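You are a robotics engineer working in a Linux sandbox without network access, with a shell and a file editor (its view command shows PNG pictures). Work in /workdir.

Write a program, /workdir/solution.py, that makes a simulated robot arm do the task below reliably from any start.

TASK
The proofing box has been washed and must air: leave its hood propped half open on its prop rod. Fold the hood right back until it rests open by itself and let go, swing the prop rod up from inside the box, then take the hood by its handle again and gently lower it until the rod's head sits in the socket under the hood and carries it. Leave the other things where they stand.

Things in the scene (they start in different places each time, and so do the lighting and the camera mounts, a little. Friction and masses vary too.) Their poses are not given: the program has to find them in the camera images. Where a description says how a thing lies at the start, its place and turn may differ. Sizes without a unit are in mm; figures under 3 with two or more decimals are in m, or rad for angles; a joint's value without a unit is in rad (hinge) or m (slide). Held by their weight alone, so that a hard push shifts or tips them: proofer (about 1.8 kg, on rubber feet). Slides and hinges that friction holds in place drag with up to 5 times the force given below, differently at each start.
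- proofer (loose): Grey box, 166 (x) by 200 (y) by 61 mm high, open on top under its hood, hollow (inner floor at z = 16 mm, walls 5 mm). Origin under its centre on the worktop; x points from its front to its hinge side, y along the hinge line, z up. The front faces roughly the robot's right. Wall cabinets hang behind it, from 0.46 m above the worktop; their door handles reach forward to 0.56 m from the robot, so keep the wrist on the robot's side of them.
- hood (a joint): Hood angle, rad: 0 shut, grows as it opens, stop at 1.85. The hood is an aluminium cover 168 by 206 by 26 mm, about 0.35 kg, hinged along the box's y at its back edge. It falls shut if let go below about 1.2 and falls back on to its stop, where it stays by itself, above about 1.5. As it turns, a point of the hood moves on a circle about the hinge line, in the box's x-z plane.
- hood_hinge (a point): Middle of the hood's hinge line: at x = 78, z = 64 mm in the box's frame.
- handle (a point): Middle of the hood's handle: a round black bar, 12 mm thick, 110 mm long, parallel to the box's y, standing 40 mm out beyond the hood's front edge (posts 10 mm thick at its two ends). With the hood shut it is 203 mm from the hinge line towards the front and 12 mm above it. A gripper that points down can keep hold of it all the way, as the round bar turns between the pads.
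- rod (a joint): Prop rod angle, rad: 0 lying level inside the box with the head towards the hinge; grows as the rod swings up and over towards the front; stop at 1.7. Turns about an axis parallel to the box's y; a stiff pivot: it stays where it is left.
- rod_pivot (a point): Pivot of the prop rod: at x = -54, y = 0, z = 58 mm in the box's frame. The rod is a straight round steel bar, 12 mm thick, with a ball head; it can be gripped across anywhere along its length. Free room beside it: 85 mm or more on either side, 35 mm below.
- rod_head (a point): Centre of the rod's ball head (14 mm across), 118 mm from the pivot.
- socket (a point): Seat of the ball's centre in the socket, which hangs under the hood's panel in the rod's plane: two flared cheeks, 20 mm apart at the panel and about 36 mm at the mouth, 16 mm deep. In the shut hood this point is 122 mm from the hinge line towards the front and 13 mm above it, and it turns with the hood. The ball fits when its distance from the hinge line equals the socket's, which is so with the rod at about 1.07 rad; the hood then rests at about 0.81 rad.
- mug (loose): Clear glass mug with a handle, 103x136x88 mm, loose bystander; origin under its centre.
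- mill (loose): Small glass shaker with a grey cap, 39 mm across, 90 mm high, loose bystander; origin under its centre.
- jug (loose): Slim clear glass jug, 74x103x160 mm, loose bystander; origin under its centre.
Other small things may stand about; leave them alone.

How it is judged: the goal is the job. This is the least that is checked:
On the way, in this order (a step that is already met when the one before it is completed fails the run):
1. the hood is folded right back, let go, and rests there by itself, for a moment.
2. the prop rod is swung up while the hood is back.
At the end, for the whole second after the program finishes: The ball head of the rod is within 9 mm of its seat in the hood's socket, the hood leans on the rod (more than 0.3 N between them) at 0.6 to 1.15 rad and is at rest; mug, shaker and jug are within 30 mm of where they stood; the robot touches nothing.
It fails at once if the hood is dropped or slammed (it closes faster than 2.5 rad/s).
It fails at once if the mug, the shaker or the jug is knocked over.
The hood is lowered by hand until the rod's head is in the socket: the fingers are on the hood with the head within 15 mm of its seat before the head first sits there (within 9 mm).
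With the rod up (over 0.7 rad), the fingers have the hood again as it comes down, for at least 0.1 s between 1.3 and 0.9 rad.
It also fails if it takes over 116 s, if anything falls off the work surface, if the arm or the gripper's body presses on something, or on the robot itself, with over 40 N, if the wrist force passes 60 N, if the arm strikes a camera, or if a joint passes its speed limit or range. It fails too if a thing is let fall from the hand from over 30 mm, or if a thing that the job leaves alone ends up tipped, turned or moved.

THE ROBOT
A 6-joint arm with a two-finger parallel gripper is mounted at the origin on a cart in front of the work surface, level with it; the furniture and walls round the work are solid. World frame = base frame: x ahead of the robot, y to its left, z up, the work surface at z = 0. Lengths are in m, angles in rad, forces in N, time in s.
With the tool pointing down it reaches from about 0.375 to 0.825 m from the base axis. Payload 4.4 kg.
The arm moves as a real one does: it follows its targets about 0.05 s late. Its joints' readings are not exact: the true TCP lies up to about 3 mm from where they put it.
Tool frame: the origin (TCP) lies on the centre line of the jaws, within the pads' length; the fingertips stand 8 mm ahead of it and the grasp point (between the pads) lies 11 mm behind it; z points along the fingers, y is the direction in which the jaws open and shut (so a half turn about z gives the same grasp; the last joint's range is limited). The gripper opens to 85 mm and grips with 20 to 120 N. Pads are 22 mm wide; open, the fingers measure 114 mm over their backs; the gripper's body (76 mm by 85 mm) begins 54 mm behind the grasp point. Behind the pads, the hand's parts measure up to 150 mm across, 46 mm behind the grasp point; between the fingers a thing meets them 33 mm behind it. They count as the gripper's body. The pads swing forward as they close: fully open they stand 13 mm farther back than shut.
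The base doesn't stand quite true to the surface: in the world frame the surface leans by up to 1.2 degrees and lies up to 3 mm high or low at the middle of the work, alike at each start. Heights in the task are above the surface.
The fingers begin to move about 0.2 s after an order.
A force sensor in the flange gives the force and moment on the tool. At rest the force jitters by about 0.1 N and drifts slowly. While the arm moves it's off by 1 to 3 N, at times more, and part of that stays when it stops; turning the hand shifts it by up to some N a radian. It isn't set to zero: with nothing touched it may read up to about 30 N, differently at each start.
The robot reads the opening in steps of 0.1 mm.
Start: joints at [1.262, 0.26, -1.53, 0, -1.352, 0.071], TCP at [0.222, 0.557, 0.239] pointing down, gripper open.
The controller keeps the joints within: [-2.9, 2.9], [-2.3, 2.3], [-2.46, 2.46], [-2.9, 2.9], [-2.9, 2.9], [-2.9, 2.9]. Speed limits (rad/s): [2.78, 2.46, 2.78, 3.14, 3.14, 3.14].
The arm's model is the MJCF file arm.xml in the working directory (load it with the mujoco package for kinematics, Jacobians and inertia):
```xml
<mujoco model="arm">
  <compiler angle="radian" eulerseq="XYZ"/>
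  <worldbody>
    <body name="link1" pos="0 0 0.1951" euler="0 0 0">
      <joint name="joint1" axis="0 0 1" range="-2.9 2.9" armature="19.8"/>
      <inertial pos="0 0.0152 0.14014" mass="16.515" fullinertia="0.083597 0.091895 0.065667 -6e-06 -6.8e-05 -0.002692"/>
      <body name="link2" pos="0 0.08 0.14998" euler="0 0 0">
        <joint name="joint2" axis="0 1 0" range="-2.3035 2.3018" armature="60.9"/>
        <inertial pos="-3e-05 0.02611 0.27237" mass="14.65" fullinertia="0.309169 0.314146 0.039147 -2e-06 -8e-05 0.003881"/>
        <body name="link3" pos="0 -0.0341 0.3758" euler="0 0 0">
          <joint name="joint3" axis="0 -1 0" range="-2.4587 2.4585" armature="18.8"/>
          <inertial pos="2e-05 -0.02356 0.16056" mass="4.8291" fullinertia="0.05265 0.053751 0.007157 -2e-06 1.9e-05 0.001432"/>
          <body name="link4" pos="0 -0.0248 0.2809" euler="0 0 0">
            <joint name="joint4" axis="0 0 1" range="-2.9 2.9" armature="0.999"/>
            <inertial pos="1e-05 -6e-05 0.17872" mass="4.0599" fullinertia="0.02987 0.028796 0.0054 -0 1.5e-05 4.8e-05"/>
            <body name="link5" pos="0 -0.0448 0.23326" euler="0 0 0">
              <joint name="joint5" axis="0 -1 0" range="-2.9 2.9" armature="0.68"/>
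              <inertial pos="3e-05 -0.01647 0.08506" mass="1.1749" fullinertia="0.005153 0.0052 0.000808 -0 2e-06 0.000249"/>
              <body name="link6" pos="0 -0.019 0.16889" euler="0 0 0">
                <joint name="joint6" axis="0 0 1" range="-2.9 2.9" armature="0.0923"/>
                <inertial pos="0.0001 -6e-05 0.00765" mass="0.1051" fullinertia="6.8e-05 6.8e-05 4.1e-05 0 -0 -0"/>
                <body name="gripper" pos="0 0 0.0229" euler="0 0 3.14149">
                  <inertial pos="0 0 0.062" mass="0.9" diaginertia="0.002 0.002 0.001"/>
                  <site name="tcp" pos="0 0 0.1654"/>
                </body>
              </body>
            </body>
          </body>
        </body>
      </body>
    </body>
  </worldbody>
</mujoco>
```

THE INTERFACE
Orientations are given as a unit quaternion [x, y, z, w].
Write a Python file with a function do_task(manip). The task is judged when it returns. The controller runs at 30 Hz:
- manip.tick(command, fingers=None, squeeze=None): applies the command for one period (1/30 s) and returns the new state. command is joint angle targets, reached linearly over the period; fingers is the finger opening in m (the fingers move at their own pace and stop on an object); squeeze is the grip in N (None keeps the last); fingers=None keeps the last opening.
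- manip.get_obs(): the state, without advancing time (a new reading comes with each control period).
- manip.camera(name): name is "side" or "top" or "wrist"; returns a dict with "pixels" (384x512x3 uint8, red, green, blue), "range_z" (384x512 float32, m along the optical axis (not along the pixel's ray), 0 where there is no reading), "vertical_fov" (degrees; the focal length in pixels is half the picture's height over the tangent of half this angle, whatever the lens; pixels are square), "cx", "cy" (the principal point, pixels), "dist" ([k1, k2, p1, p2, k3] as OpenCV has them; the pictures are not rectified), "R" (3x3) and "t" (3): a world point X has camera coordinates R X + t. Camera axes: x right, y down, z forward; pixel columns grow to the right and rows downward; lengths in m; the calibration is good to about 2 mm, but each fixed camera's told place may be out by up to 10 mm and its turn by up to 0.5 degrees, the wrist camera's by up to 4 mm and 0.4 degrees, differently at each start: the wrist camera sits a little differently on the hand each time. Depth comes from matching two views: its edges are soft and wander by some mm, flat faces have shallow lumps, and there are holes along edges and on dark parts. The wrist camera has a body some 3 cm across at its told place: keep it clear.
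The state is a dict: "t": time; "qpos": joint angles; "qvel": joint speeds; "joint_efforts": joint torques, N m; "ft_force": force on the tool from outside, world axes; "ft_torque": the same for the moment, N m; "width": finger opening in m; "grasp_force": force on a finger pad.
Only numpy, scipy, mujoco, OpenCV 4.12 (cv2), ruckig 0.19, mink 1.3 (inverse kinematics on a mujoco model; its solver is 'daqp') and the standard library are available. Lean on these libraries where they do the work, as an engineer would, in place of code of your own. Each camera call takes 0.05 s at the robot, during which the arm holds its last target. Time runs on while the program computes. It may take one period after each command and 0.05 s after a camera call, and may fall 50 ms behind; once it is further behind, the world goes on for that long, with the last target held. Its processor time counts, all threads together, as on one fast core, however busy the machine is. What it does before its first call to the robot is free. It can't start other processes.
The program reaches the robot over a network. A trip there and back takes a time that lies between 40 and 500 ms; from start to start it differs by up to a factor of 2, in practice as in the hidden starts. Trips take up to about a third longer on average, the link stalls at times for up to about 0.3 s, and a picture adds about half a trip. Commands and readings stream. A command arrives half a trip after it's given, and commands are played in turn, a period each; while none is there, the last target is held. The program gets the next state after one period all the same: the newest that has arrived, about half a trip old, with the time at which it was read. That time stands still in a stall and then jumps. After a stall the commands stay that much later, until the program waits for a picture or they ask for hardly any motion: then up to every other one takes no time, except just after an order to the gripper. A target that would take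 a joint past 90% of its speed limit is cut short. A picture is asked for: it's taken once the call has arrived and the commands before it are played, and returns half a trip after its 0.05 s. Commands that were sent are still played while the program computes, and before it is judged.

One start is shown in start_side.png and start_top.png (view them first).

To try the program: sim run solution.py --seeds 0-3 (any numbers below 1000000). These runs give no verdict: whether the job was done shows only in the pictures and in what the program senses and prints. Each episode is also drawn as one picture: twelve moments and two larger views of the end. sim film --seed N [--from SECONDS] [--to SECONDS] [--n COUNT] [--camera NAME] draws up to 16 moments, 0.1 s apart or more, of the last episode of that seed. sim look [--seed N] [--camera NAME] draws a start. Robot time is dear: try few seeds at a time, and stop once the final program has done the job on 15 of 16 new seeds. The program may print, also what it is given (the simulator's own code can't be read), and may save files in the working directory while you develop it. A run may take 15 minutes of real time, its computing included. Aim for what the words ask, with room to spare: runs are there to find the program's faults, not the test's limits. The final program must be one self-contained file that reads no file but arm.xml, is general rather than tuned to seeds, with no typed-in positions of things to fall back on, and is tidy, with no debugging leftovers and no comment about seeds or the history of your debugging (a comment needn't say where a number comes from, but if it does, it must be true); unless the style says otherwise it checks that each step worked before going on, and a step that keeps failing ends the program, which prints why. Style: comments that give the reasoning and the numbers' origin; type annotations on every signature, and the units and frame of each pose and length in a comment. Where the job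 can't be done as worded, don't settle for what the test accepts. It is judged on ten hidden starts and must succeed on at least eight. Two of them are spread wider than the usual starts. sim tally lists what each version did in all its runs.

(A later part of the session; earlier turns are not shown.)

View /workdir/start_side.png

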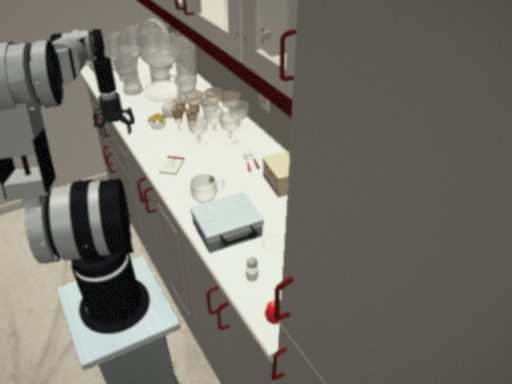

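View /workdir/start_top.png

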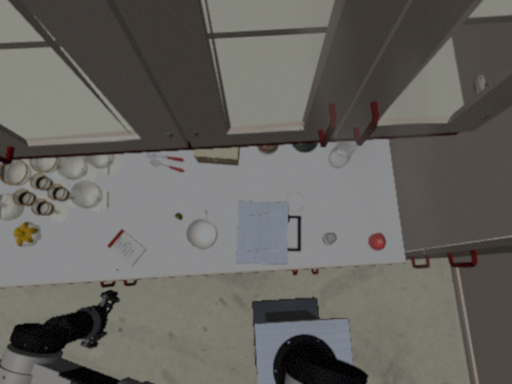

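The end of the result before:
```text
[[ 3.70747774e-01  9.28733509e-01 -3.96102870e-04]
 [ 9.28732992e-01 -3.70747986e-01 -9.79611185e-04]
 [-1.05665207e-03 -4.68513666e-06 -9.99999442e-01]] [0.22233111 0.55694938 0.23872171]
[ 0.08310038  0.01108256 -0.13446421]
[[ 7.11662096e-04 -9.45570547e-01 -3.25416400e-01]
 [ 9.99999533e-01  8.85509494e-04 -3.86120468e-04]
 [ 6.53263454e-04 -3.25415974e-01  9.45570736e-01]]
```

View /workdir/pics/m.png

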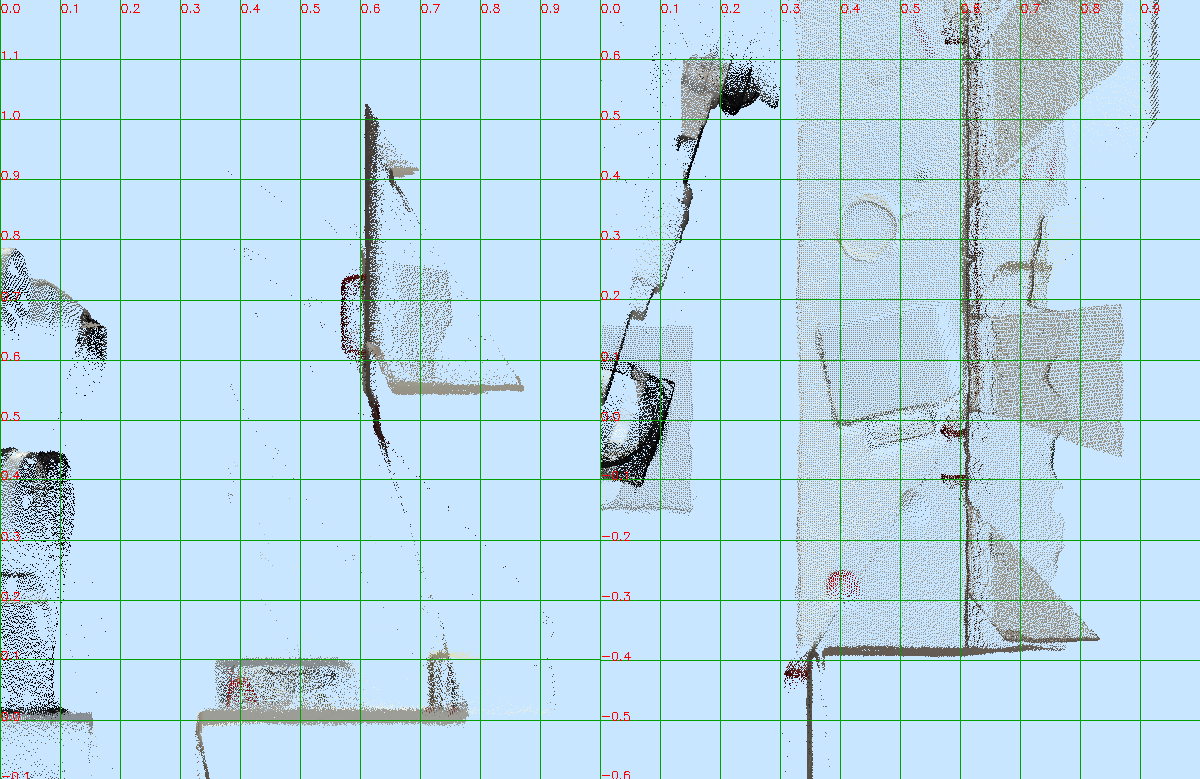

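```bash
cd /workdir; cat > dev/base.py <<'E'
import numpy as np, cv2, mujoco, mink, pickle, time
from ruckig import Ruckig, InputParameter, Trajectory
from scipy.spatial.transform import Rotation as Rot, Slerp
DT=1/30
def cloud(c):
    h,w=c['range_z'].shape; f=h/2/np.tan(np.radians(c['vertical_fov'])/2)
    K=np.array([[f,0,c['cx']],[0,f,c['cy']],[0,0,1]])
    uv=np.stack(np.meshgrid(np.arange(w),np.arange(h)),-1).reshape(-1,1,2).astype(np.float32)
    r=cv2.undistortPoints(uv,K,c['dist']).reshape(h,w,2)
    z=c['range_z'].astype(float); P=np.dstack([r*z[...,None],z]); P[z==0]=np.nan
    return (P-c['t'])@c['R']
def coarse(c):
    P=cloud(c).reshape(-1,3); P=P[np.isfinite(P[:,0])]
    P=P[(P[:,0]>.28)&(P[:,0]<.8)&(abs(P[:,1]-.1)<.45)&(abs(P[:,2])<.2)]
    T=P[abs(P[:,2])<.03]
    for tol in(.01,.005,.004):
        A=np.c_[T[:,:2],np.ones(len(T))];w=np.linalg.lstsq(A,T[:,2],rcond=None)[0]
        T=T[abs(A@w-T[:,2])<tol]
    h=P[:,2]-P[:,:2]@w[:2]-w[2]
    Q=P[abs(h-.088)<.012]
    s=.004;o=np.array([.2,-.45]);G=np.zeros((175,275),np.float32);ij=((Q[:,:2]-o)/s).astype(int);G[ij[:,0],ij[:,1]]=1
    G=cv2.morphologyEx(G,cv2.MORPH_CLOSE,np.ones((3,3)))
    g=np.arange(-40,41)*s;X,Y=np.meshgrid(g,g,indexing='ij');best=(-9,)
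    for yaw in np.pi/2+np.radians(np.arange(-44,45,2)):
        u=X*np.cos(yaw)+Y*np.sin(yaw);v=-X*np.sin(yaw)+Y*np.cos(yaw)
        d=np.maximum(abs(u)-.084,abs(v)-.103);K=((d<0)*1.-((d>0)&(d<.016))).astype(np.float32)
        S=cv2.filter2D(G,-1,K/(d<0).sum(),borderType=cv2.BORDER_CONSTANT);i=np.unravel_index(S.argmax(),S.shape)
        if S[i]>best[0]:best=(S[i],o+(np.array(i)+.5)*s,yaw)
    print('coarse',best,w,np.median(h[abs(h-.088)<.012]))
    return best[1],best[2]
def pose(R,p):
    T=np.eye(4);T[:3,:3]=R;T[:3,3]=p;return T
def down(yaw): return Rot.from_euler('z',yaw).as_matrix()@np.diag([1.,-1,-1])
class Arm:
    def __init__(s,manip):
        s.m=mujoco.MjModel.from_xml_path('arm.xml');s.cfg=mink.Configuration(s.m);s.task=mink.FrameTask('tcp','site',1,.3,lm_damping=1e-6)
        s.manip=manip;s.o=manip.get_obs();s.q=s.o['qpos'].copy();s.log=[]
    def fk(s,q):
        s.cfg.update(q);return s.cfg.get_transform_frame_to_world('tcp','site').as_matrix()
    def ik(s,T,q):
        s.cfg.update(q);s.task.set_target(mink.SE3.from_matrix(T))
        for _ in range(50):
            s.cfg.integrate_inplace(mink.solve_ik(s.cfg,[s.task],1,'daqp',1e-6),1)
            if np.abs(s.task.compute_error(s.cfg)).max()<2e-5:return s.cfg.q.copy()
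        raise RuntimeError('ik')
    def tick(s,q,**k):
        s.q=q;s.o=s.manip.tick(q,**k);s.log.append((q,s.o))
    def wait(s,t,**k):
        for _ in range(int(t/DT)):s.tick(s.q,**k)
    def prof(s,L,v,a):
        i=InputParameter(1);i.current_position=[0];i.target_position=[1];L=max(L,1e-6);i.max_velocity=[v/L];i.max_acceleration=[a/L];i.max_jerk=[5*a/L]
        t=Trajectory(1);Ruckig(1).calculate(i,t);n=int(np.ceil(t.duration/DT))
        return [t.at_time(t.duration*(k+1)/n)[0][0] for k in range(n)]
    def path(s,f,L,v,a):
        for u in s.prof(L,v,a):s.tick(s.ik(f(u),s.q))
    def lin(s,T,v=.25,a=.6):
        A=s.fk(s.q);r=Rot.from_matrix(T[:3,:3]@A[:3,:3].T).as_rotvec()
        s.path(lambda u:pose(Rot.from_rotvec(r*u).as_matrix()@A[:3,:3],A[:3,3]+u*(T[:3,3]-A[:3,3])),max(np.linalg.norm(T[:3,3]-A[:3,3]),.2*np.linalg.norm(r)),v,a)
    def snap(s,n='wrist'):
        s.wait(.3);c=s.manip.camera(n);s.wait(.1);c['q']=s.q.copy();c['obs']=s.o;return c
E
cat dev/base.py > dev/cap1.py; cat >> dev/cap1.py <<'E'
def do_task(manip):
    a=Arm(manip);top=manip.camera('top');c,yaw=coarse(top);B=pose(Rot.from_euler('z',yaw).as_matrix(),[*c,0])
    out={'top':top,'B':B,'v':[]}
    for hy,p in ((-np.pi/2,(-.02,.02,.22)),(-np.pi/2,(-.125,.0,.14)),(-np.pi,(-.0,0,.22)),(0,(-.08,0,.22))):
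        if hy==0: a.lin(B@pose(down(-np.pi/2),p))
        a.lin(B@pose(down(hy),p));out['v'].append(a.snap());print(a.q.round(2),a.o['t'])
    out['log']=a.log
    pickle.dump(out,open(f"data/c1_{c[0]:.3f}_{c[1]:.3f}.pkl","wb"))
E
sim run dev/cap1.py --seeds 0-1
cat > dev/v.py <<'E'
import cv2,numpy as np,pickle,sys
rows=[]
for f in sys.argv[1:]:
    d=pickle.load(open(f,'rb'));r=[]
    for c in d['v']:
        z=c['range_z'];k=cv2.applyColorMap(np.uint8(np.clip((z-.1)/.35,0,1)*255),cv2.COLORMAP_TURBO);k[z==0]=0
        r.append(np.vstack([c['pixels'][...,::-1],k]))
    rows.append(np.hstack(r))
cv2.imwrite('pics/m.png',np.vstack(rows))
E
python dev/v.py data/c1*; ls pics
```

View /workdir/pics/m.png

```text
seed 0: ran (15.92 s)
  peaks (forces smoothed over 0.04 s; joint_speed as a share of its limit): {'wrist_N': 1.7, 'joint_speed': 0.46}
  printed:
    coarse (np.float32(0.9542725), array([ 0.458, -0.028]), np.float64(1.4311699866353502)) [-0.00132013  0.01375854  0.00029556] 0.0905584494516027
    [-0.01 -0.16 -2.   -0.   -1.3   0.13] 4.55
    [-0.24  0.   -2.02 -0.   -1.12 -0.1 ] 6.6583
    [ 0.03 -0.1  -1.95  0.   -1.29  1.74] 9.5333
    [-0.14 -0.1  -1.95 -0.   -1.29 -1.57] 14.3083
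seed 1: ran (15.12 s)
  peaks (forces smoothed over 0.04 s; joint_speed as a share of its limit): {'wrist_N': 0.96, 'joint_speed': 0.46}
  printed:
    coarse (np.float32(0.94965357), array([0.474, 0.088]), np.float64(1.7802358370342162)) [-0.00131107  0.01994809 -0.00711007] 0.09009492243472354
    [ 0.23 -0.09 -1.94 -0.   -1.29  0.02] 4.0
    [ 0.02  0.09 -1.92 -0.   -1.12 -0.19] 6.05
    [ 0.27 -0.04 -1.89  0.   -1.29  1.63] 8.8
    [ 0.11 -0.01 -1.87 -0.   -1.29 -1.67] 13.525
seed 0 drawn, picture: /workdir/pics/film_5_0.png
seed 1 drawn, picture: /workdir/pics/film_5_1.png
2 run
film_5_0.png
film_5_1.png
look_1.png
look_2.png
look_3.png
look_4.png
look_5.png
look_6.png
m.png
m2.png
```

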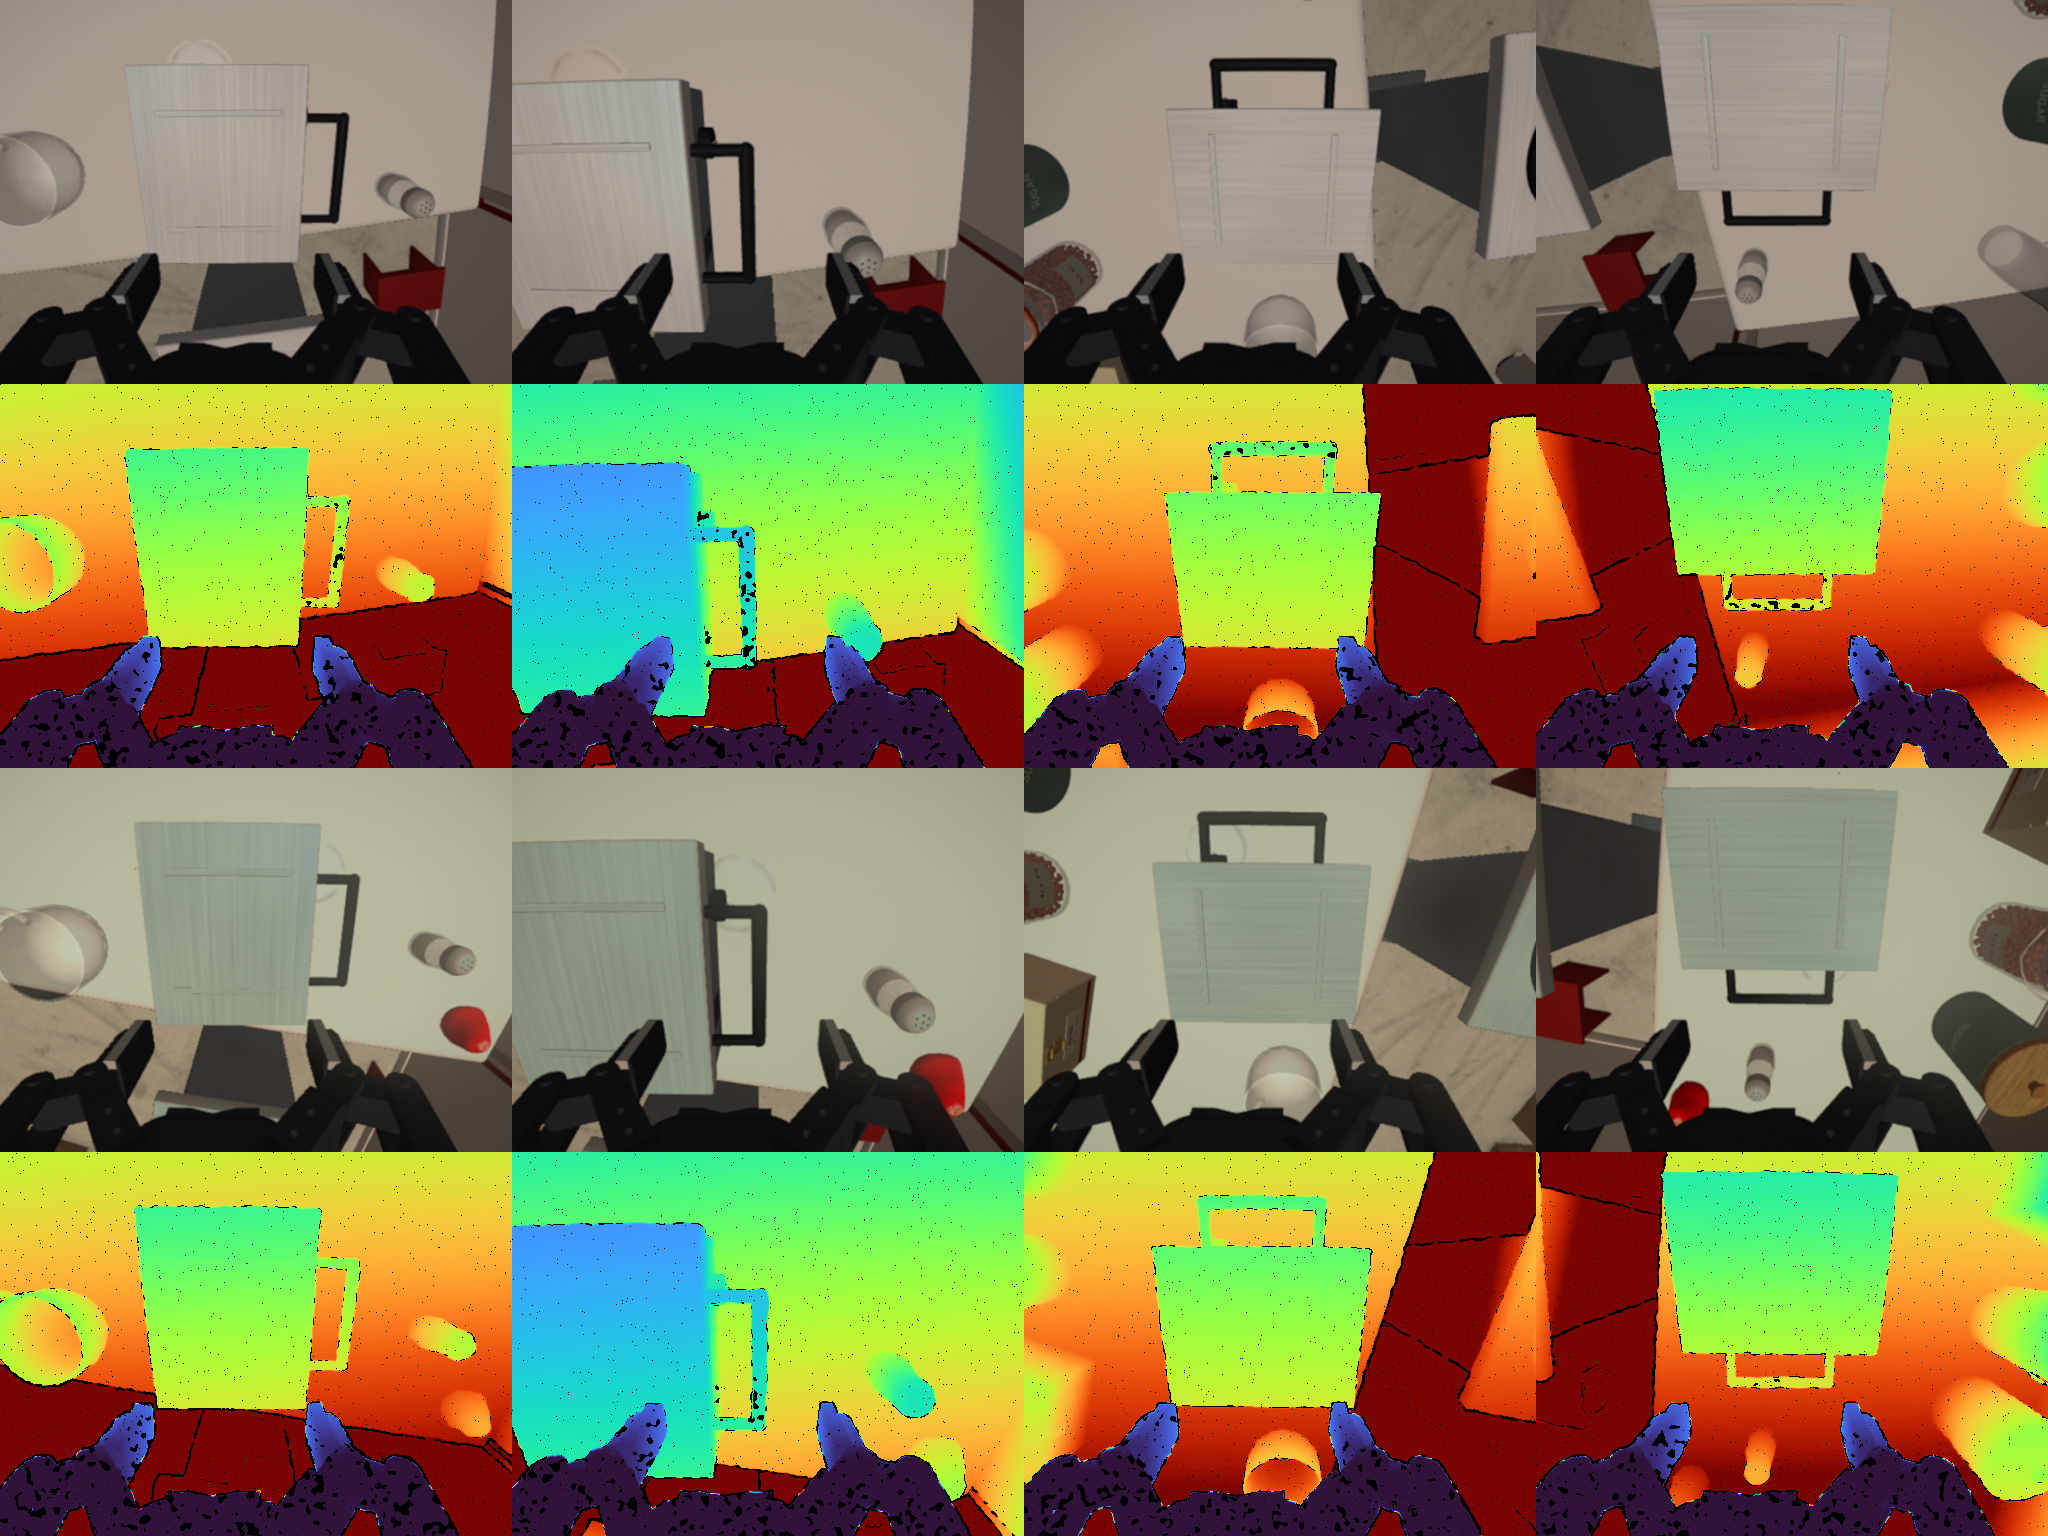

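```bash
cd /workdir; cat > dev/fit.py <<'E'
import sys,glob;sys.path.insert(0,'dev')
from base import *
np.set_printoptions(precision=2,suppress=True,linewidth=160)
def Kof(c):
    f=192/np.tan(np.radians(c['vertical_fov'])/2);return np.array([[f,0,c['cx']],[0,f,c['cy']],[0,0,1]])
def samp(c,P,img):
    uv=cv2.projectPoints((P.reshape(-1,3)@c['R'].T+c['t']),np.zeros(3),np.zeros(3),Kof(c),c['dist'])[0].reshape(*P.shape[:-1],2).astype(np.float32)
    return cv2.remap(img,uv[...,0],uv[...,1],cv2.INTER_LINEAR)
ims=[]
for f in sorted(glob.glob('data/c1*')):
    d=pickle.load(open(f,'rb'));B=d['B'];print(f);row=[]
    for c in d['v']:
        P=(cloud(c)-B[:3,3])@B[:3,:3]
        k=(abs(P[...,0])<.07)&(abs(P[...,1])<.09)&(abs(P[...,2]-.09)<.015);Q=P[k]
        A=np.c_[Q[:,:2],np.ones(len(Q))];w=np.linalg.lstsq(A,Q[:,2],rcond=None)[0]
        k2=(abs(P[...,2])<.012)&(np.hypot(P[...,0],P[...,1])<.25);T=P[k2];A2=np.c_[T[:,:2],np.ones(len(T))]
        for _ in range(3):
            w2=np.linalg.lstsq(A2,T[:,2],rcond=None)[0];kk=abs(A2@w2-T[:,2])<.003;T=T[kk];A2=A2[kk]
        h=P[...,2]-P[...,:2]@w[:2]-w[2]
        m=((abs(h)<.005)&(abs(P[...,0])<.1)&(abs(P[...,1])<.12)).astype(np.uint8);m=cv2.morphologyEx(m,cv2.MORPH_OPEN,np.ones((3,3)))
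        r=cv2.minAreaRect((P[m>0][:,:2]*1000).astype(np.float32))
        gx,gy=np.meshgrid(np.arange(-.15,.11,.0005),np.arange(-.12,.12,.0005));G=np.dstack([gx,gy,gx*w[0]+gy*w[1]+w[2]])
        row.append(samp(c,G@B[:3,:3].T+B[:3,3],c['pixels'])[...,::-1])
        G[...,2]-=.014;g=samp(c,G@B[:3,:3].T+B[:3,3],c['pixels'].mean(2).astype(np.float32))
        dk=np.clip((np.median(g)*.75-g)/(np.median(g)*.3),0,1)
        ctr=[]
        for y in(-.03,0,.03):
            s=(abs(gy[:,0]-y)<.01);p=dk[s].mean(0)*(abs(gx[0]+.125)<.02);ctr.append(p@gx[0]/p.sum()*1000)
        s=abs(gx[0]+.108)<.003;p=dk[:,s].mean(1);po=[(p*(abs(gy[:,0]-y)<.02))@gy[:,0]/(p*(abs(gy[:,0]-y)<.02)).sum()*1000 for y in(-.05,.05)]
        print('top',w*1000,'rms %.2f'%((A@w-Q[:,2]).std()*1000),'table',w2*1000,'rect',np.array([*r[0],*r[1],r[2]]),'bar',np.array(ctr),'posts',np.array(po))
    ims.append(np.hstack(row))
cv2.imwrite('pics/m.png',np.vstack(ims))
E
python dev/fit.py
```

View /workdir/pics/m.png

View /workdir/pics/film_5_0.png

```text
data/c1_0.458_-0.028.pkl
top [23.41  7.65 90.4 ] rms 0.77 table [22.88  8.69 -0.07] rect [  3.76   7.61 168.25 206.07   0.3 ] bar [-120.35 -120.38 -120.4 ] posts [-47.83  62.15]
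top [22.81  9.12 91.58] rms 0.86 table [23.28  7.53  0.99] rect [  3.1    7.8  208.19 171.71  89.62] bar [-121.22 -121.25 -121.21] posts [-48.21  62.77]
top [17.85  0.13 90.21] rms 0.76 table [18.6  -0.01 -0.25] rect [  7.44   3.9  206.16 169.18  89.83] bar [-117.12 -117.22 -117.27] posts [-50.56  58.62]
top [14.85 12.87 90.48] rms 0.80 table [14.68 12.06 -0.08] rect [  0.66   3.52 168.5  207.62   0.39] bar [-123.63 -123.63 -123.54] posts [-51.17  58.87]
data/c1_0.474_0.088.pkl
top [19.28  2.93 91.83] rms 0.76 table [19.47  3.96  1.63] rect [ -6.34  -1.1  205.6  168.08  89.73] bar [-129.75 -129.5  -129.12] posts [-54.62  55.04]
top [19.3   3.99 92.37] rms 0.88 table [19.67  3.12  2.04] rect [ -6.22  -1.7  206.61 170.7   88.43] bar [-130.68 -130.33 -129.98] posts [-57.2   54.62]
top [18.27 -1.   91.8 ] rms 0.77 table [19.67 -1.1   1.59] rect [ -5.99  -7.07 205.58 169.19  89.4 ] bar [-130.52 -130.15 -129.76] posts [-60.59  49.23]
top [14.64  3.53 91.98] rms 0.79 table [14.76  3.1   1.71] rect [-11.57  -0.13 206.18 168.07  89.17] bar [-135.78 -135.41 -135.19] posts [-54.03  55.69]
```

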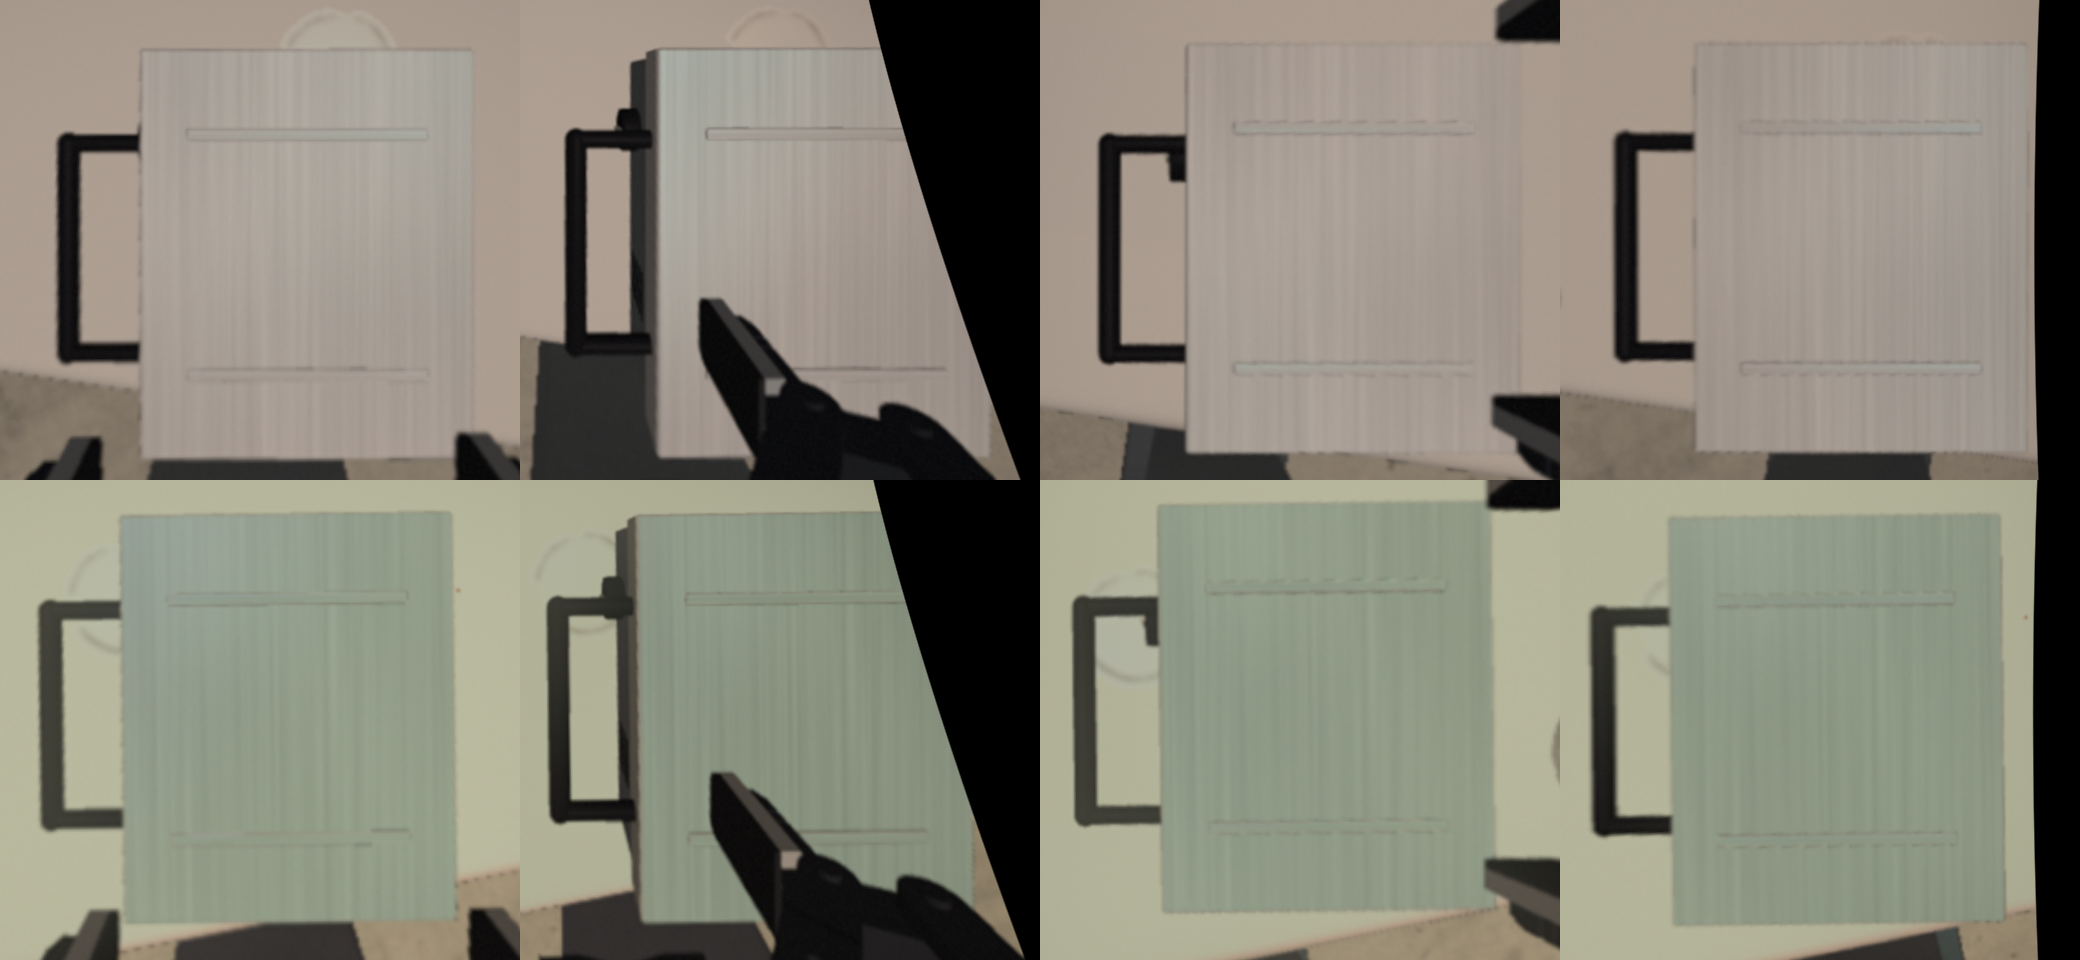

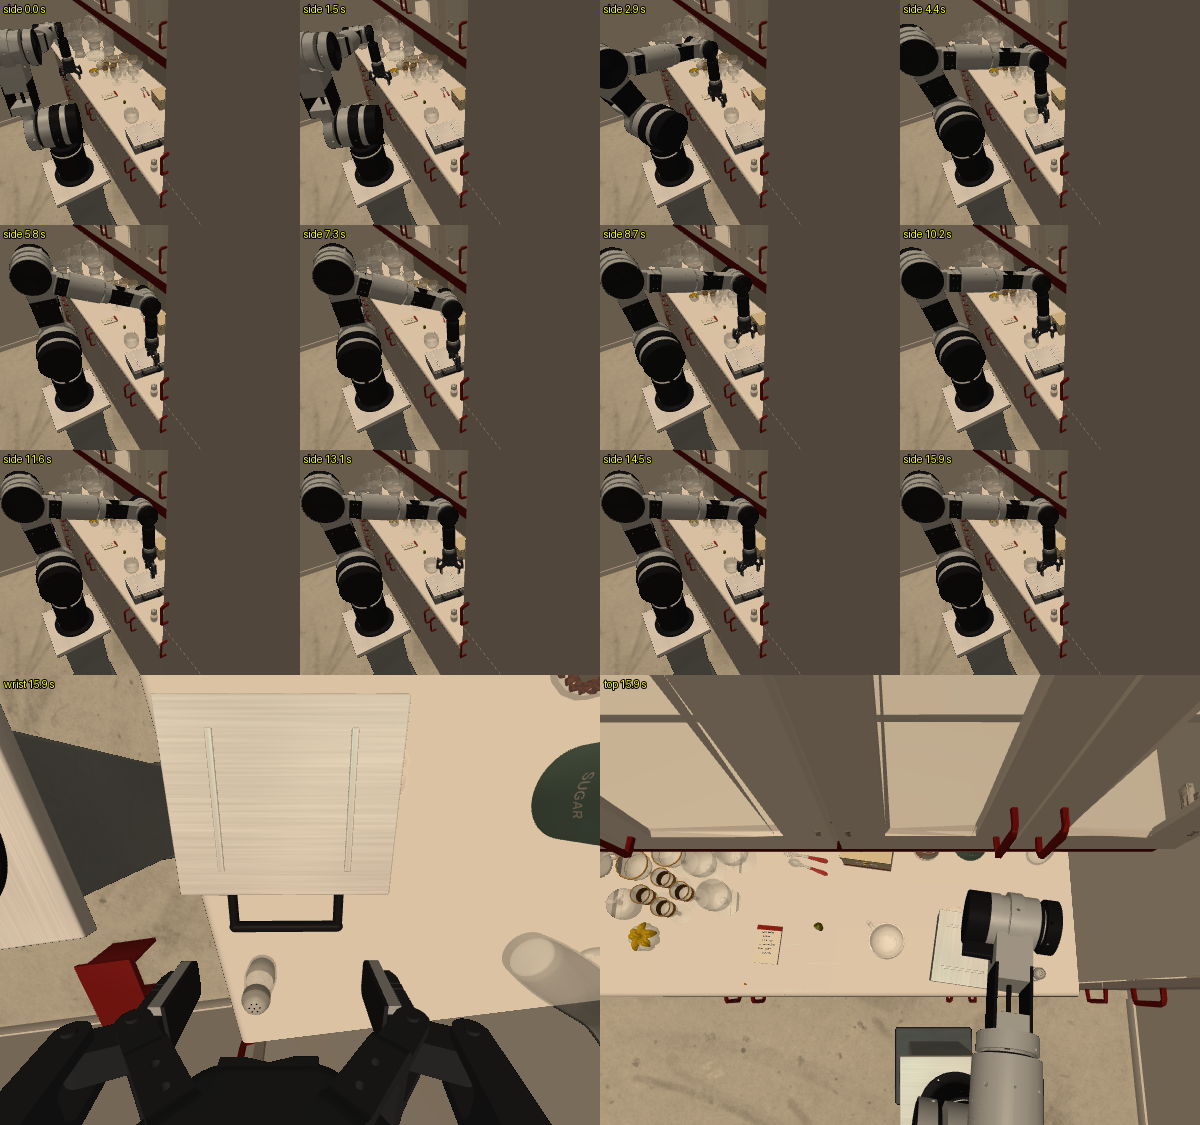

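```bash
cd /workdir; cat > solution.py <<'E'
"""Prop the hood of the proofing box half open on its rod."""
from __future__ import annotations

from typing import Any, Callable, Iterable

import cv2
import mink
import mujoco
import numpy as np
from ruckig import InputParameter, Ruckig, Trajectory
from scipy.optimize import least_squares
from scipy.spatial.transform import Rotation

Array = np.ndarray
Path = Callable[[float], Array]

PERIOD = 1 / 30
HINGE = np.array([0.078, 0.0, 0.064])
HANDLE = HINGE + [-0.203, 0.0, 0.012]
PIVOT = np.array([-0.054, 0.0, 0.058])
HOOD_STOP = 1.85
HOOD_PROPPED = 0.81
ROD_PROPPED = 1.07
HOOD_HALF = np.array([0.084, 0.103])
HOOD_TOP = np.array([-0.001, 0.0, 0.090])
GRASP_BEHIND_TCP = 0.011
WRIST_BEHIND_TCP = 0.357
ROD_GRIP = 0.080


class StepFailed(Exception):
    pass


def pose(position=(0, 0, 0), rotvec=(0, 0, 0)):
    out = np.eye(4)
    out[:3, :3] = Rotation.from_rotvec(rotvec).as_matrix()
    out[:3, 3] = position
    return out


def apply(transform, points):
    return points @ transform[:3, :3].T + transform[:3, 3]


def turn_about(point, angle):
    return pose(point, (0, angle, 0)) @ pose(-point)


def hood_turn(angle):
    return turn_about(HINGE, angle)


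def rod_turn(angle):
    return turn_about(PIVOT, -angle)


def hand_at(point, yaw, lean=0.0, pitch=0.0):
    return (pose(point, (0, -pitch, 0)) @ pose(rotvec=(-lean, 0, 0)) @ pose(rotvec=(0, 0, yaw))
            @ pose(rotvec=(np.pi, 0, 0)) @ pose((0, 0, GRASP_BEHIND_TCP)))


def backed_off(tcp, distance):
    return tcp @ pose((0, 0, -distance))


def least_lean(poses):
    for lean in np.radians(np.arange(0, 31)):
        wrists = np.array([backed_off(tcp, WRIST_BEHIND_TCP)[:3, 3] for tcp in poses(lean)])
        if np.all(wrists[:, 0] <= np.where(wrists[:, 2] < 0.52, 0.52, 0.47)):
            return lean
    raise StepFailed("the box stands too far under the wall cabinets")


class View:
    def __init__(self, shot, tcp=None):
        self.grey = shot["pixels"].mean(axis=2, dtype=np.float32)
        depth = shot["range_z"]
        rows, cols = depth.shape
        focal = rows / 2 / np.tan(np.radians(shot["vertical_fov"]) / 2)
        self.matrix = np.array([[focal, 0, shot["cx"]], [0, focal, shot["cy"]], [0, 0, 1]])
        self.dist = np.asarray(shot["dist"], float)
        self.depth = depth
        pixels = np.stack(np.meshgrid(np.arange(cols), np.arange(rows)), -1).astype(np.float32)
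        rays = cv2.undistortPoints(pixels.reshape(-1, 1, 2), self.matrix, self.dist).reshape(rows, cols, 2)
        self.cloud = (np.dstack([rays, np.ones_like(depth)]) * depth[..., None])[depth > 0]
        self.camera = np.eye(4)
        self.camera[:3, :3] = shot["R"].T
        self.camera[:3, 3] = -shot["R"].T @ shot["t"]

    def points(self, frame):
        return apply(np.linalg.inv(frame) @ self.camera, self.cloud)

    def sample(self, frame, grid):
        local = apply(np.linalg.inv(self.camera) @ frame, grid.reshape(-1, 3))
        uv = cv2.projectPoints(local, np.zeros(3), np.zeros(3), self.matrix, self.dist)[0]
        uv = uv.reshape(*grid.shape[:2], 2).astype(np.float32)
        return cv2.remap(self.grey, uv, None, cv2.INTER_LINEAR)


def fit_plane(points, tolerances):
    design = np.c_[points[:, :2], np.ones(len(points))]
    keep = np.ones(len(points), bool)
    for tolerance in tolerances:
        if keep.sum() < 200:
            raise StepFailed("too few depth readings on a flat face")
        plane = np.linalg.lstsq(design[keep], points[keep, 2], rcond=None)[0]
        keep = np.abs(design @ plane - points[:, 2]) < tolerance
    return plane


def find_box(view):
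    points = view.points(np.eye(4))
    corner, size, cell = np.array([0.25, -0.35]), np.array([0.55, 0.9]), 0.004
    points = points[np.all((points[:, :2] > corner) & (points[:, :2] < corner + size), axis=1)]
    table = fit_plane(points[np.abs(points[:, 2]) < 0.03], (0.01, 0.005, 0.004, 0.004))
    height = points[:, 2] - points[:, :2] @ table[:2] - table[2]
    cells = ((points[np.abs(height - HOOD_TOP[2]) < 0.012, :2] - corner) / cell).astype(int)
    filled = np.zeros((size / cell).astype(int) + 1, np.float32)
    filled[cells[:, 0], cells[:, 1]] = 1
    filled = cv2.morphologyEx(filled, cv2.MORPH_CLOSE, np.ones((3, 3)))
    x, y = np.mgrid[-40:41, -40:41] * cell
    best_score, best = 0.0, np.eye(4)
    for yaw in np.radians(np.arange(46, 135, 2)):
        outside = np.maximum(np.abs(x * np.cos(yaw) + y * np.sin(yaw)) - HOOD_HALF[0],
                             np.abs(y * np.cos(yaw) - x * np.sin(yaw)) - HOOD_HALF[1])
        template = np.select([outside < 0, outside < 4 * cell], [1, -1]) / np.sum(outside < 0)
        score = cv2.filter2D(filled, -1, template, borderType=cv2.BORDER_CONSTANT)
        if score.max() > best_score:
            centre = corner + (np.array(np.unravel_index(score.argmax(), score.shape)) + 0.5) * cell
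            best_score, best = score.max(), pose((*centre, 0), (0, 0, yaw))
    if best_score < 0.6:
        raise StepFailed("the top camera shows no shut box")
    return best


def measure_shut_box(view, guess):
    points = view.points(guess) - HOOD_TOP
    top = points[np.all(np.abs(points) < [*(HOOD_HALF - 0.015), 0.015], axis=1)]
    slope_x, slope_y, rise = fit_plane(top, (0.004, 0.002, 0.002))
    box = guess @ pose(HOOD_TOP + [0, 0, rise], (slope_y, -slope_x, 0)) @ pose(-HOOD_TOP)
    for reach in (0.022, 0.012):
        step = 0.0005
        across = np.arange(-reach, reach + step / 2, step)

        def dark_line(centre, along_axis, half):
            grid = np.tile(centre, (len(across), 9, 1))
            grid[..., 1 - along_axis] += across[:, None]
            grid[..., along_axis] += np.linspace(-half, half, 9)
            profile = view.sample(box, grid).mean(axis=1)
            dark, light = profile.min(), np.percentile(profile, 85)
            weight = np.clip((light - profile) / (light - dark) * 2 - 0.5, 0, 1)
            if dark > 0.6 * light or not 0.007 < weight.sum() * step < 0.016:
                raise StepFailed("the handle is not where the hood puts it")
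            return weight @ across / weight.sum()

        bar_y = np.linspace(-0.03, 0.03, 7)
        turn, shift_x = np.polyfit(bar_y, [dark_line(HANDLE + [0, y, 0], 1, 0.004) for y in bar_y], 1)
        box = box @ pose(HANDLE + [shift_x, 0, 0], (0, 0, -turn)) @ pose(-HANDLE)
        shift_y = np.mean([dark_line(HANDLE + [0.013, y, 0], 0, 0.002) for y in (-0.055, 0.055)])
        box = box @ pose((0, shift_y, 0))
    return box


def calibrate(views, boxes):
    corners = np.array([HANDLE + [0, y, 0] for y in (-0.055, 0.055)]
                       + [HINGE + [0, y, 0] for y in (-0.055, 0.055)])
    seen = [apply(np.linalg.inv(view.camera) @ box, corners) for view, box in zip(views, boxes)]

    def residual(x):
        mount, box = pose(x[:3], x[3:6]), boxes[0] @ pose(x[6:9], x[9:])
        misses = [apply(view.camera @ mount, s) - apply(box, corners) for view, s in zip(views, seen)]
        return np.r_[np.ravel(misses) / 0.0005, x[:3] / 0.002, x[3:6] / 0.004]

    fit = least_squares(residual, np.zeros(12), x_scale=0.001)
    x = fit.x
    print('mount', (x[:6] * 1000).round(1), 'res', (fit.fun[:-6] * .5).round(1))
    return pose(x[:3], x[3:6]), boxes[0] @ pose(x[6:9], x[9:])


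class Arm:
    def __init__(self, manip):
        self.kinematics = mink.Configuration(mujoco.MjModel.from_xml_path("arm.xml"))
        self.task = mink.FrameTask("tcp", "site", position_cost=1.0, orientation_cost=0.3)
        self.manip = manip
        self.state = manip.get_obs()
        self.target = np.array(self.state["qpos"])
        self.mount = np.eye(4)

    def tcp(self):
        self.kinematics.update(self.target)
        return self.kinematics.get_transform_frame_to_world("tcp", "site").as_matrix()

    def solve(self, tcp):
        self.kinematics.update(self.target)
        self.task.set_target(mink.SE3.from_matrix(tcp))
        for _ in range(20):
            self.kinematics.integrate_inplace(mink.solve_ik(self.kinematics, [self.task], 1.0, "daqp", 1e-6), 1.0)
            if np.abs(self.task.compute_error(self.kinematics)).max() < 2e-5:
                return self.kinematics.q
        raise StepFailed("a pose is out of the arm's reach")

    def hold(self, seconds):
        for _ in range(round(seconds / PERIOD)):
            self.state = self.manip.tick(self.target)

    def settle(self):
        for _ in range(90):
            self.hold(PERIOD)
            if np.abs(self.state["qpos"] - self.target).max() < 0.002 and np.abs(self.state["qvel"]).max() < 0.005:
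                return
        raise StepFailed("the arm does not reach its target")

    def follow(self, path, length, speed):
        length = max(length, 1e-4)
        limits = InputParameter(1)
        limits.target_position = [length]
        limits.max_velocity, limits.max_acceleration, limits.max_jerk = [speed], [2.5 * speed], [12 * speed]
        profile = Trajectory(1)
        Ruckig(1).calculate(limits, profile)
        for time in np.linspace(0, profile.duration, int(profile.duration / PERIOD) + 2)[1:]:
            self.target = self.solve(path(profile.at_time(time)[0][0] / length))
            self.state = self.manip.tick(self.target)

    def move(self, goal, speed=0.25):
        start = self.tcp()
        shift = goal[:3, 3] - start[:3, 3]
        turn = Rotation.from_matrix(start[:3, :3].T @ goal[:3, :3]).as_rotvec()
        self.follow(lambda s: pose(s * shift) @ start @ pose(rotvec=s * turn),
                    max(np.linalg.norm(shift), 0.17 * np.linalg.norm(turn)), speed)

    def fingers(self, opening, wait=True):
        self.state = self.manip.tick(self.target, fingers=opening, squeeze=20)
        if not wait:
            return
        for _ in range(120):
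            self.hold(PERIOD)
            if abs(self.state["width"] - opening) < 0.002 or (opening == 0 and self.state["grasp_force"] > 10):
                self.hold(0.3)
                return
        raise StepFailed("fingers")

    def look(self):
        self.settle()
        view = View(self.manip.camera("wrist"))
        view.camera = view.camera @ self.mount
        return view


def look_from(arm, box, point, yaw, pitch=0.0):
    lean = least_lean(lambda a: [box @ hand_at(point, yaw, a, pitch)])
    arm.move(box @ hand_at(point, yaw, lean, pitch))
    return arm.look()


def handle_pose(box, angle, lean):
    return box @ hand_at(apply(hood_turn(angle), HANDLE), -np.pi / 2, lean)


def do_task(manip):
    arm = Arm(manip)
    guess = find_box(View(manip.camera("top")))
    views = [look_from(arm, guess, p, yaw) for p, yaw in
             (((-0.11, 0, 0.22), 0), ((-0.04, 0.02, 0.22), -np.pi / 2), ((-0.02, 0, 0.22), -np.pi))]
    arm.mount, box = calibrate(views, [measure_shut_box(v, guess) for v in views])
    print('box', box.round(4))
    manip.mark('box', box, arm.mount)
    lean = least_lean(lambda a: [backed_off(handle_pose(box, t, a), 0.04) for t in np.linspace(0, HOOD_STOP, 8)])
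    print('lean', lean)
    arm.fingers(0.032, False)
    arm.move(backed_off(handle_pose(box, 0, lean), 0.06))
    arm.move(handle_pose(box, 0, lean), 0.08)
    arm.settle(); manip.mark('grip')
    arm.fingers(0); manip.mark('lift')
    arm.follow(lambda s: handle_pose(box, s * 1.82, lean), 0.37, 0.08)
    arm.settle(); manip.mark('release'); arm.look()
    arm.fingers(0.04); manip.mark('released')
    arm.move(backed_off(arm.tcp(), 0.045), 0.1)
    arm.fingers(0.085, False)
    arm.look()
    look_from(arm, box, (0.0, 0, 0.29), -np.pi / 2)
    look_from(arm, box, (-0.03, 0, 0.21), -np.pi, 0.3)
    grip = PIVOT + [ROD_GRIP, 0, 0]
    stroke = ROD_PROPPED / 2
    def rod_pose(a0, a, lean):
        return box @ rod_turn(a - a0) @ hand_at(apply(rod_turn(a0), grip), -np.pi, 0) @ pose(rotvec=(0,0,0))
    arm.fingers(0.04, False)
    arm.move(backed_off(rod_pose(0, 0, 0), 0.07))
    arm.look()
    for a0 in (0, stroke):
        arm.move(rod_pose(a0, a0, 0), 0.08)
        arm.settle(); manip.mark('grip rod')
        arm.fingers(0); manip.mark('swing')
        arm.follow(lambda s: rod_pose(a0, a0 + s * stroke, 0), ROD_GRIP * stroke, 0.025)
        arm.settle(); manip.mark('release rod')
        arm.fingers(0.04); manip.mark('released')
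    arm.fingers(0.085, False)
    arm.move(backed_off(arm.tcp(), 0.08), 0.1)
    arm.look()
    look_from(arm, box, (-0.03, 0, 0.22), -np.pi, 0.3)
    look_from(arm, box, (0.0, 0, 0.24), -np.pi/2)
    look_from(arm, box, (0.0, 0, 0.30), -np.pi/2)
    arm.fingers(0.04, False)
    arm.move(backed_off(handle_pose(box, HOOD_STOP, lean), 0.045))
    arm.look()
    arm.move(handle_pose(box, HOOD_STOP, lean), 0.08)
    arm.settle(); manip.mark('grip')
    arm.fingers(0); manip.mark('lower')
    arm.follow(lambda s: handle_pose(box, HOOD_STOP + s * (0.92 - HOOD_STOP), lean), 0.19, 0.07)
    arm.settle(); manip.mark('slow')
    for a in np.arange(0.91, 0.785, -0.01):
        arm.move(handle_pose(box, a, lean), 0.02); arm.settle(); manip.mark('%.2f' % a)
    arm.look()
    arm.fingers(0.04); manip.mark('released')
    arm.move(backed_off(arm.tcp(), 0.06), 0.1)
    arm.fingers(0.085)
    arm.look()
E
cat > dev/wrap.txt <<'E'


import pickle as _pk, time as _tm
_real = do_task
class _Spy:
    def __init__(s, m): s.m=m; s.log=[]; s.v=[]; s.marks=[]; s.o=m.get_obs()
    def get_obs(s): return s.m.get_obs()
    def tick(s, q, **k):
        s.o=s.m.tick(q, **k); s.log.append((np.array(q), k, s.o)); return s.o
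    def camera(s, n):
        c=s.m.camera(n); s.v.append(dict(c, name=n, i=len(s.log))); return c
    def mark(s, *a): s.marks.append((len(s.log),)+a)
def do_task(manip):
    s=_Spy(manip)
    try: _real(s)
    finally:
        c=s.v[0]['t']; f='data/r_%.4f_%.4f.pkl'%(c[0],c[1]); print('saved',f,'t',s.o['t'])
        _pk.dump(dict(log=s.log,v=s.v,marks=s.marks),open(f,'wb'))
E
cat > dev/t.py <<'E'
import sys,glob,pickle;sys.path.insert(0,'.')
from solution import *
np.set_printoptions(precision=4,suppress=True,linewidth=160)
for f in sorted(glob.glob('data/c1*')):
    d=pickle.load(open(f,'rb'));g=find_box(View(d['top']));vs=[View(d['v'][i]) for i in(3,0,2)]
    bs=[measure_shut_box(v,g) for v in vs]
    for b in bs: print(b[:3,3],Rotation.from_matrix(b[:3,:3]).as_euler('xyz'))
    m,b=calibrate(vs,bs);print(b[:3,3],Rotation.from_matrix(b[:3,:3]).as_euler('xyz'))
E
python dev/t.py
```

```text
[ 0.4538 -0.0249  0.0005] [ 0.0128 -0.0147  1.4291]
[ 0.4512 -0.0206  0.0006] [ 0.0076 -0.0233  1.4312]
[ 0.4552 -0.0184  0.0003] [ 0.     -0.0177  1.433 ]
mount [-1.5 -2.6 -0.9  1.4  4.6  1.3] res [-0.1 -0.1  0.2 -0.1  0.1  0.4  0.2 -0.2  0.   0.3  0.   0.2 -0.   0.1 -0.2 -0.   0.1 -0.2 -0.   0.1  0.1 -0.   0.1  0.1  0.1  0.   0.   0.1 -0.2 -0.1 -0.2
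  0.1 -0.1 -0.2 -0.1 -0.3]
[ 0.4545 -0.0215  0.0003] [ 0.0063 -0.017   1.4314]
[0.4756 0.0788 0.0018] [ 0.0036 -0.0148  1.7726]
[0.4753 0.0852 0.0017] [ 0.0031 -0.0194  1.7688]
[0.4819 0.0857 0.0017] [-0.0009 -0.0182  1.7667]
mount [ 2.7 -2.  -0.7  1.7  2.7  0.9] res [ 0.2  0.3  0.2  0.3 -0.1  0.1 -0.4  0.2  0.2 -0.4 -0.2  0.1 -0.1 -0.2 -0.1 -0.1 -0.1 -0.1  0.  -0.1 -0.1  0.  -0.1 -0.1 -0.2 -0.1 -0.1 -0.2  0.2 -0.1  0.4
 -0.  -0.1  0.3  0.3 -0.1]
[0.4787 0.0822 0.0016] [ 0.0014 -0.0165  1.7694]
```

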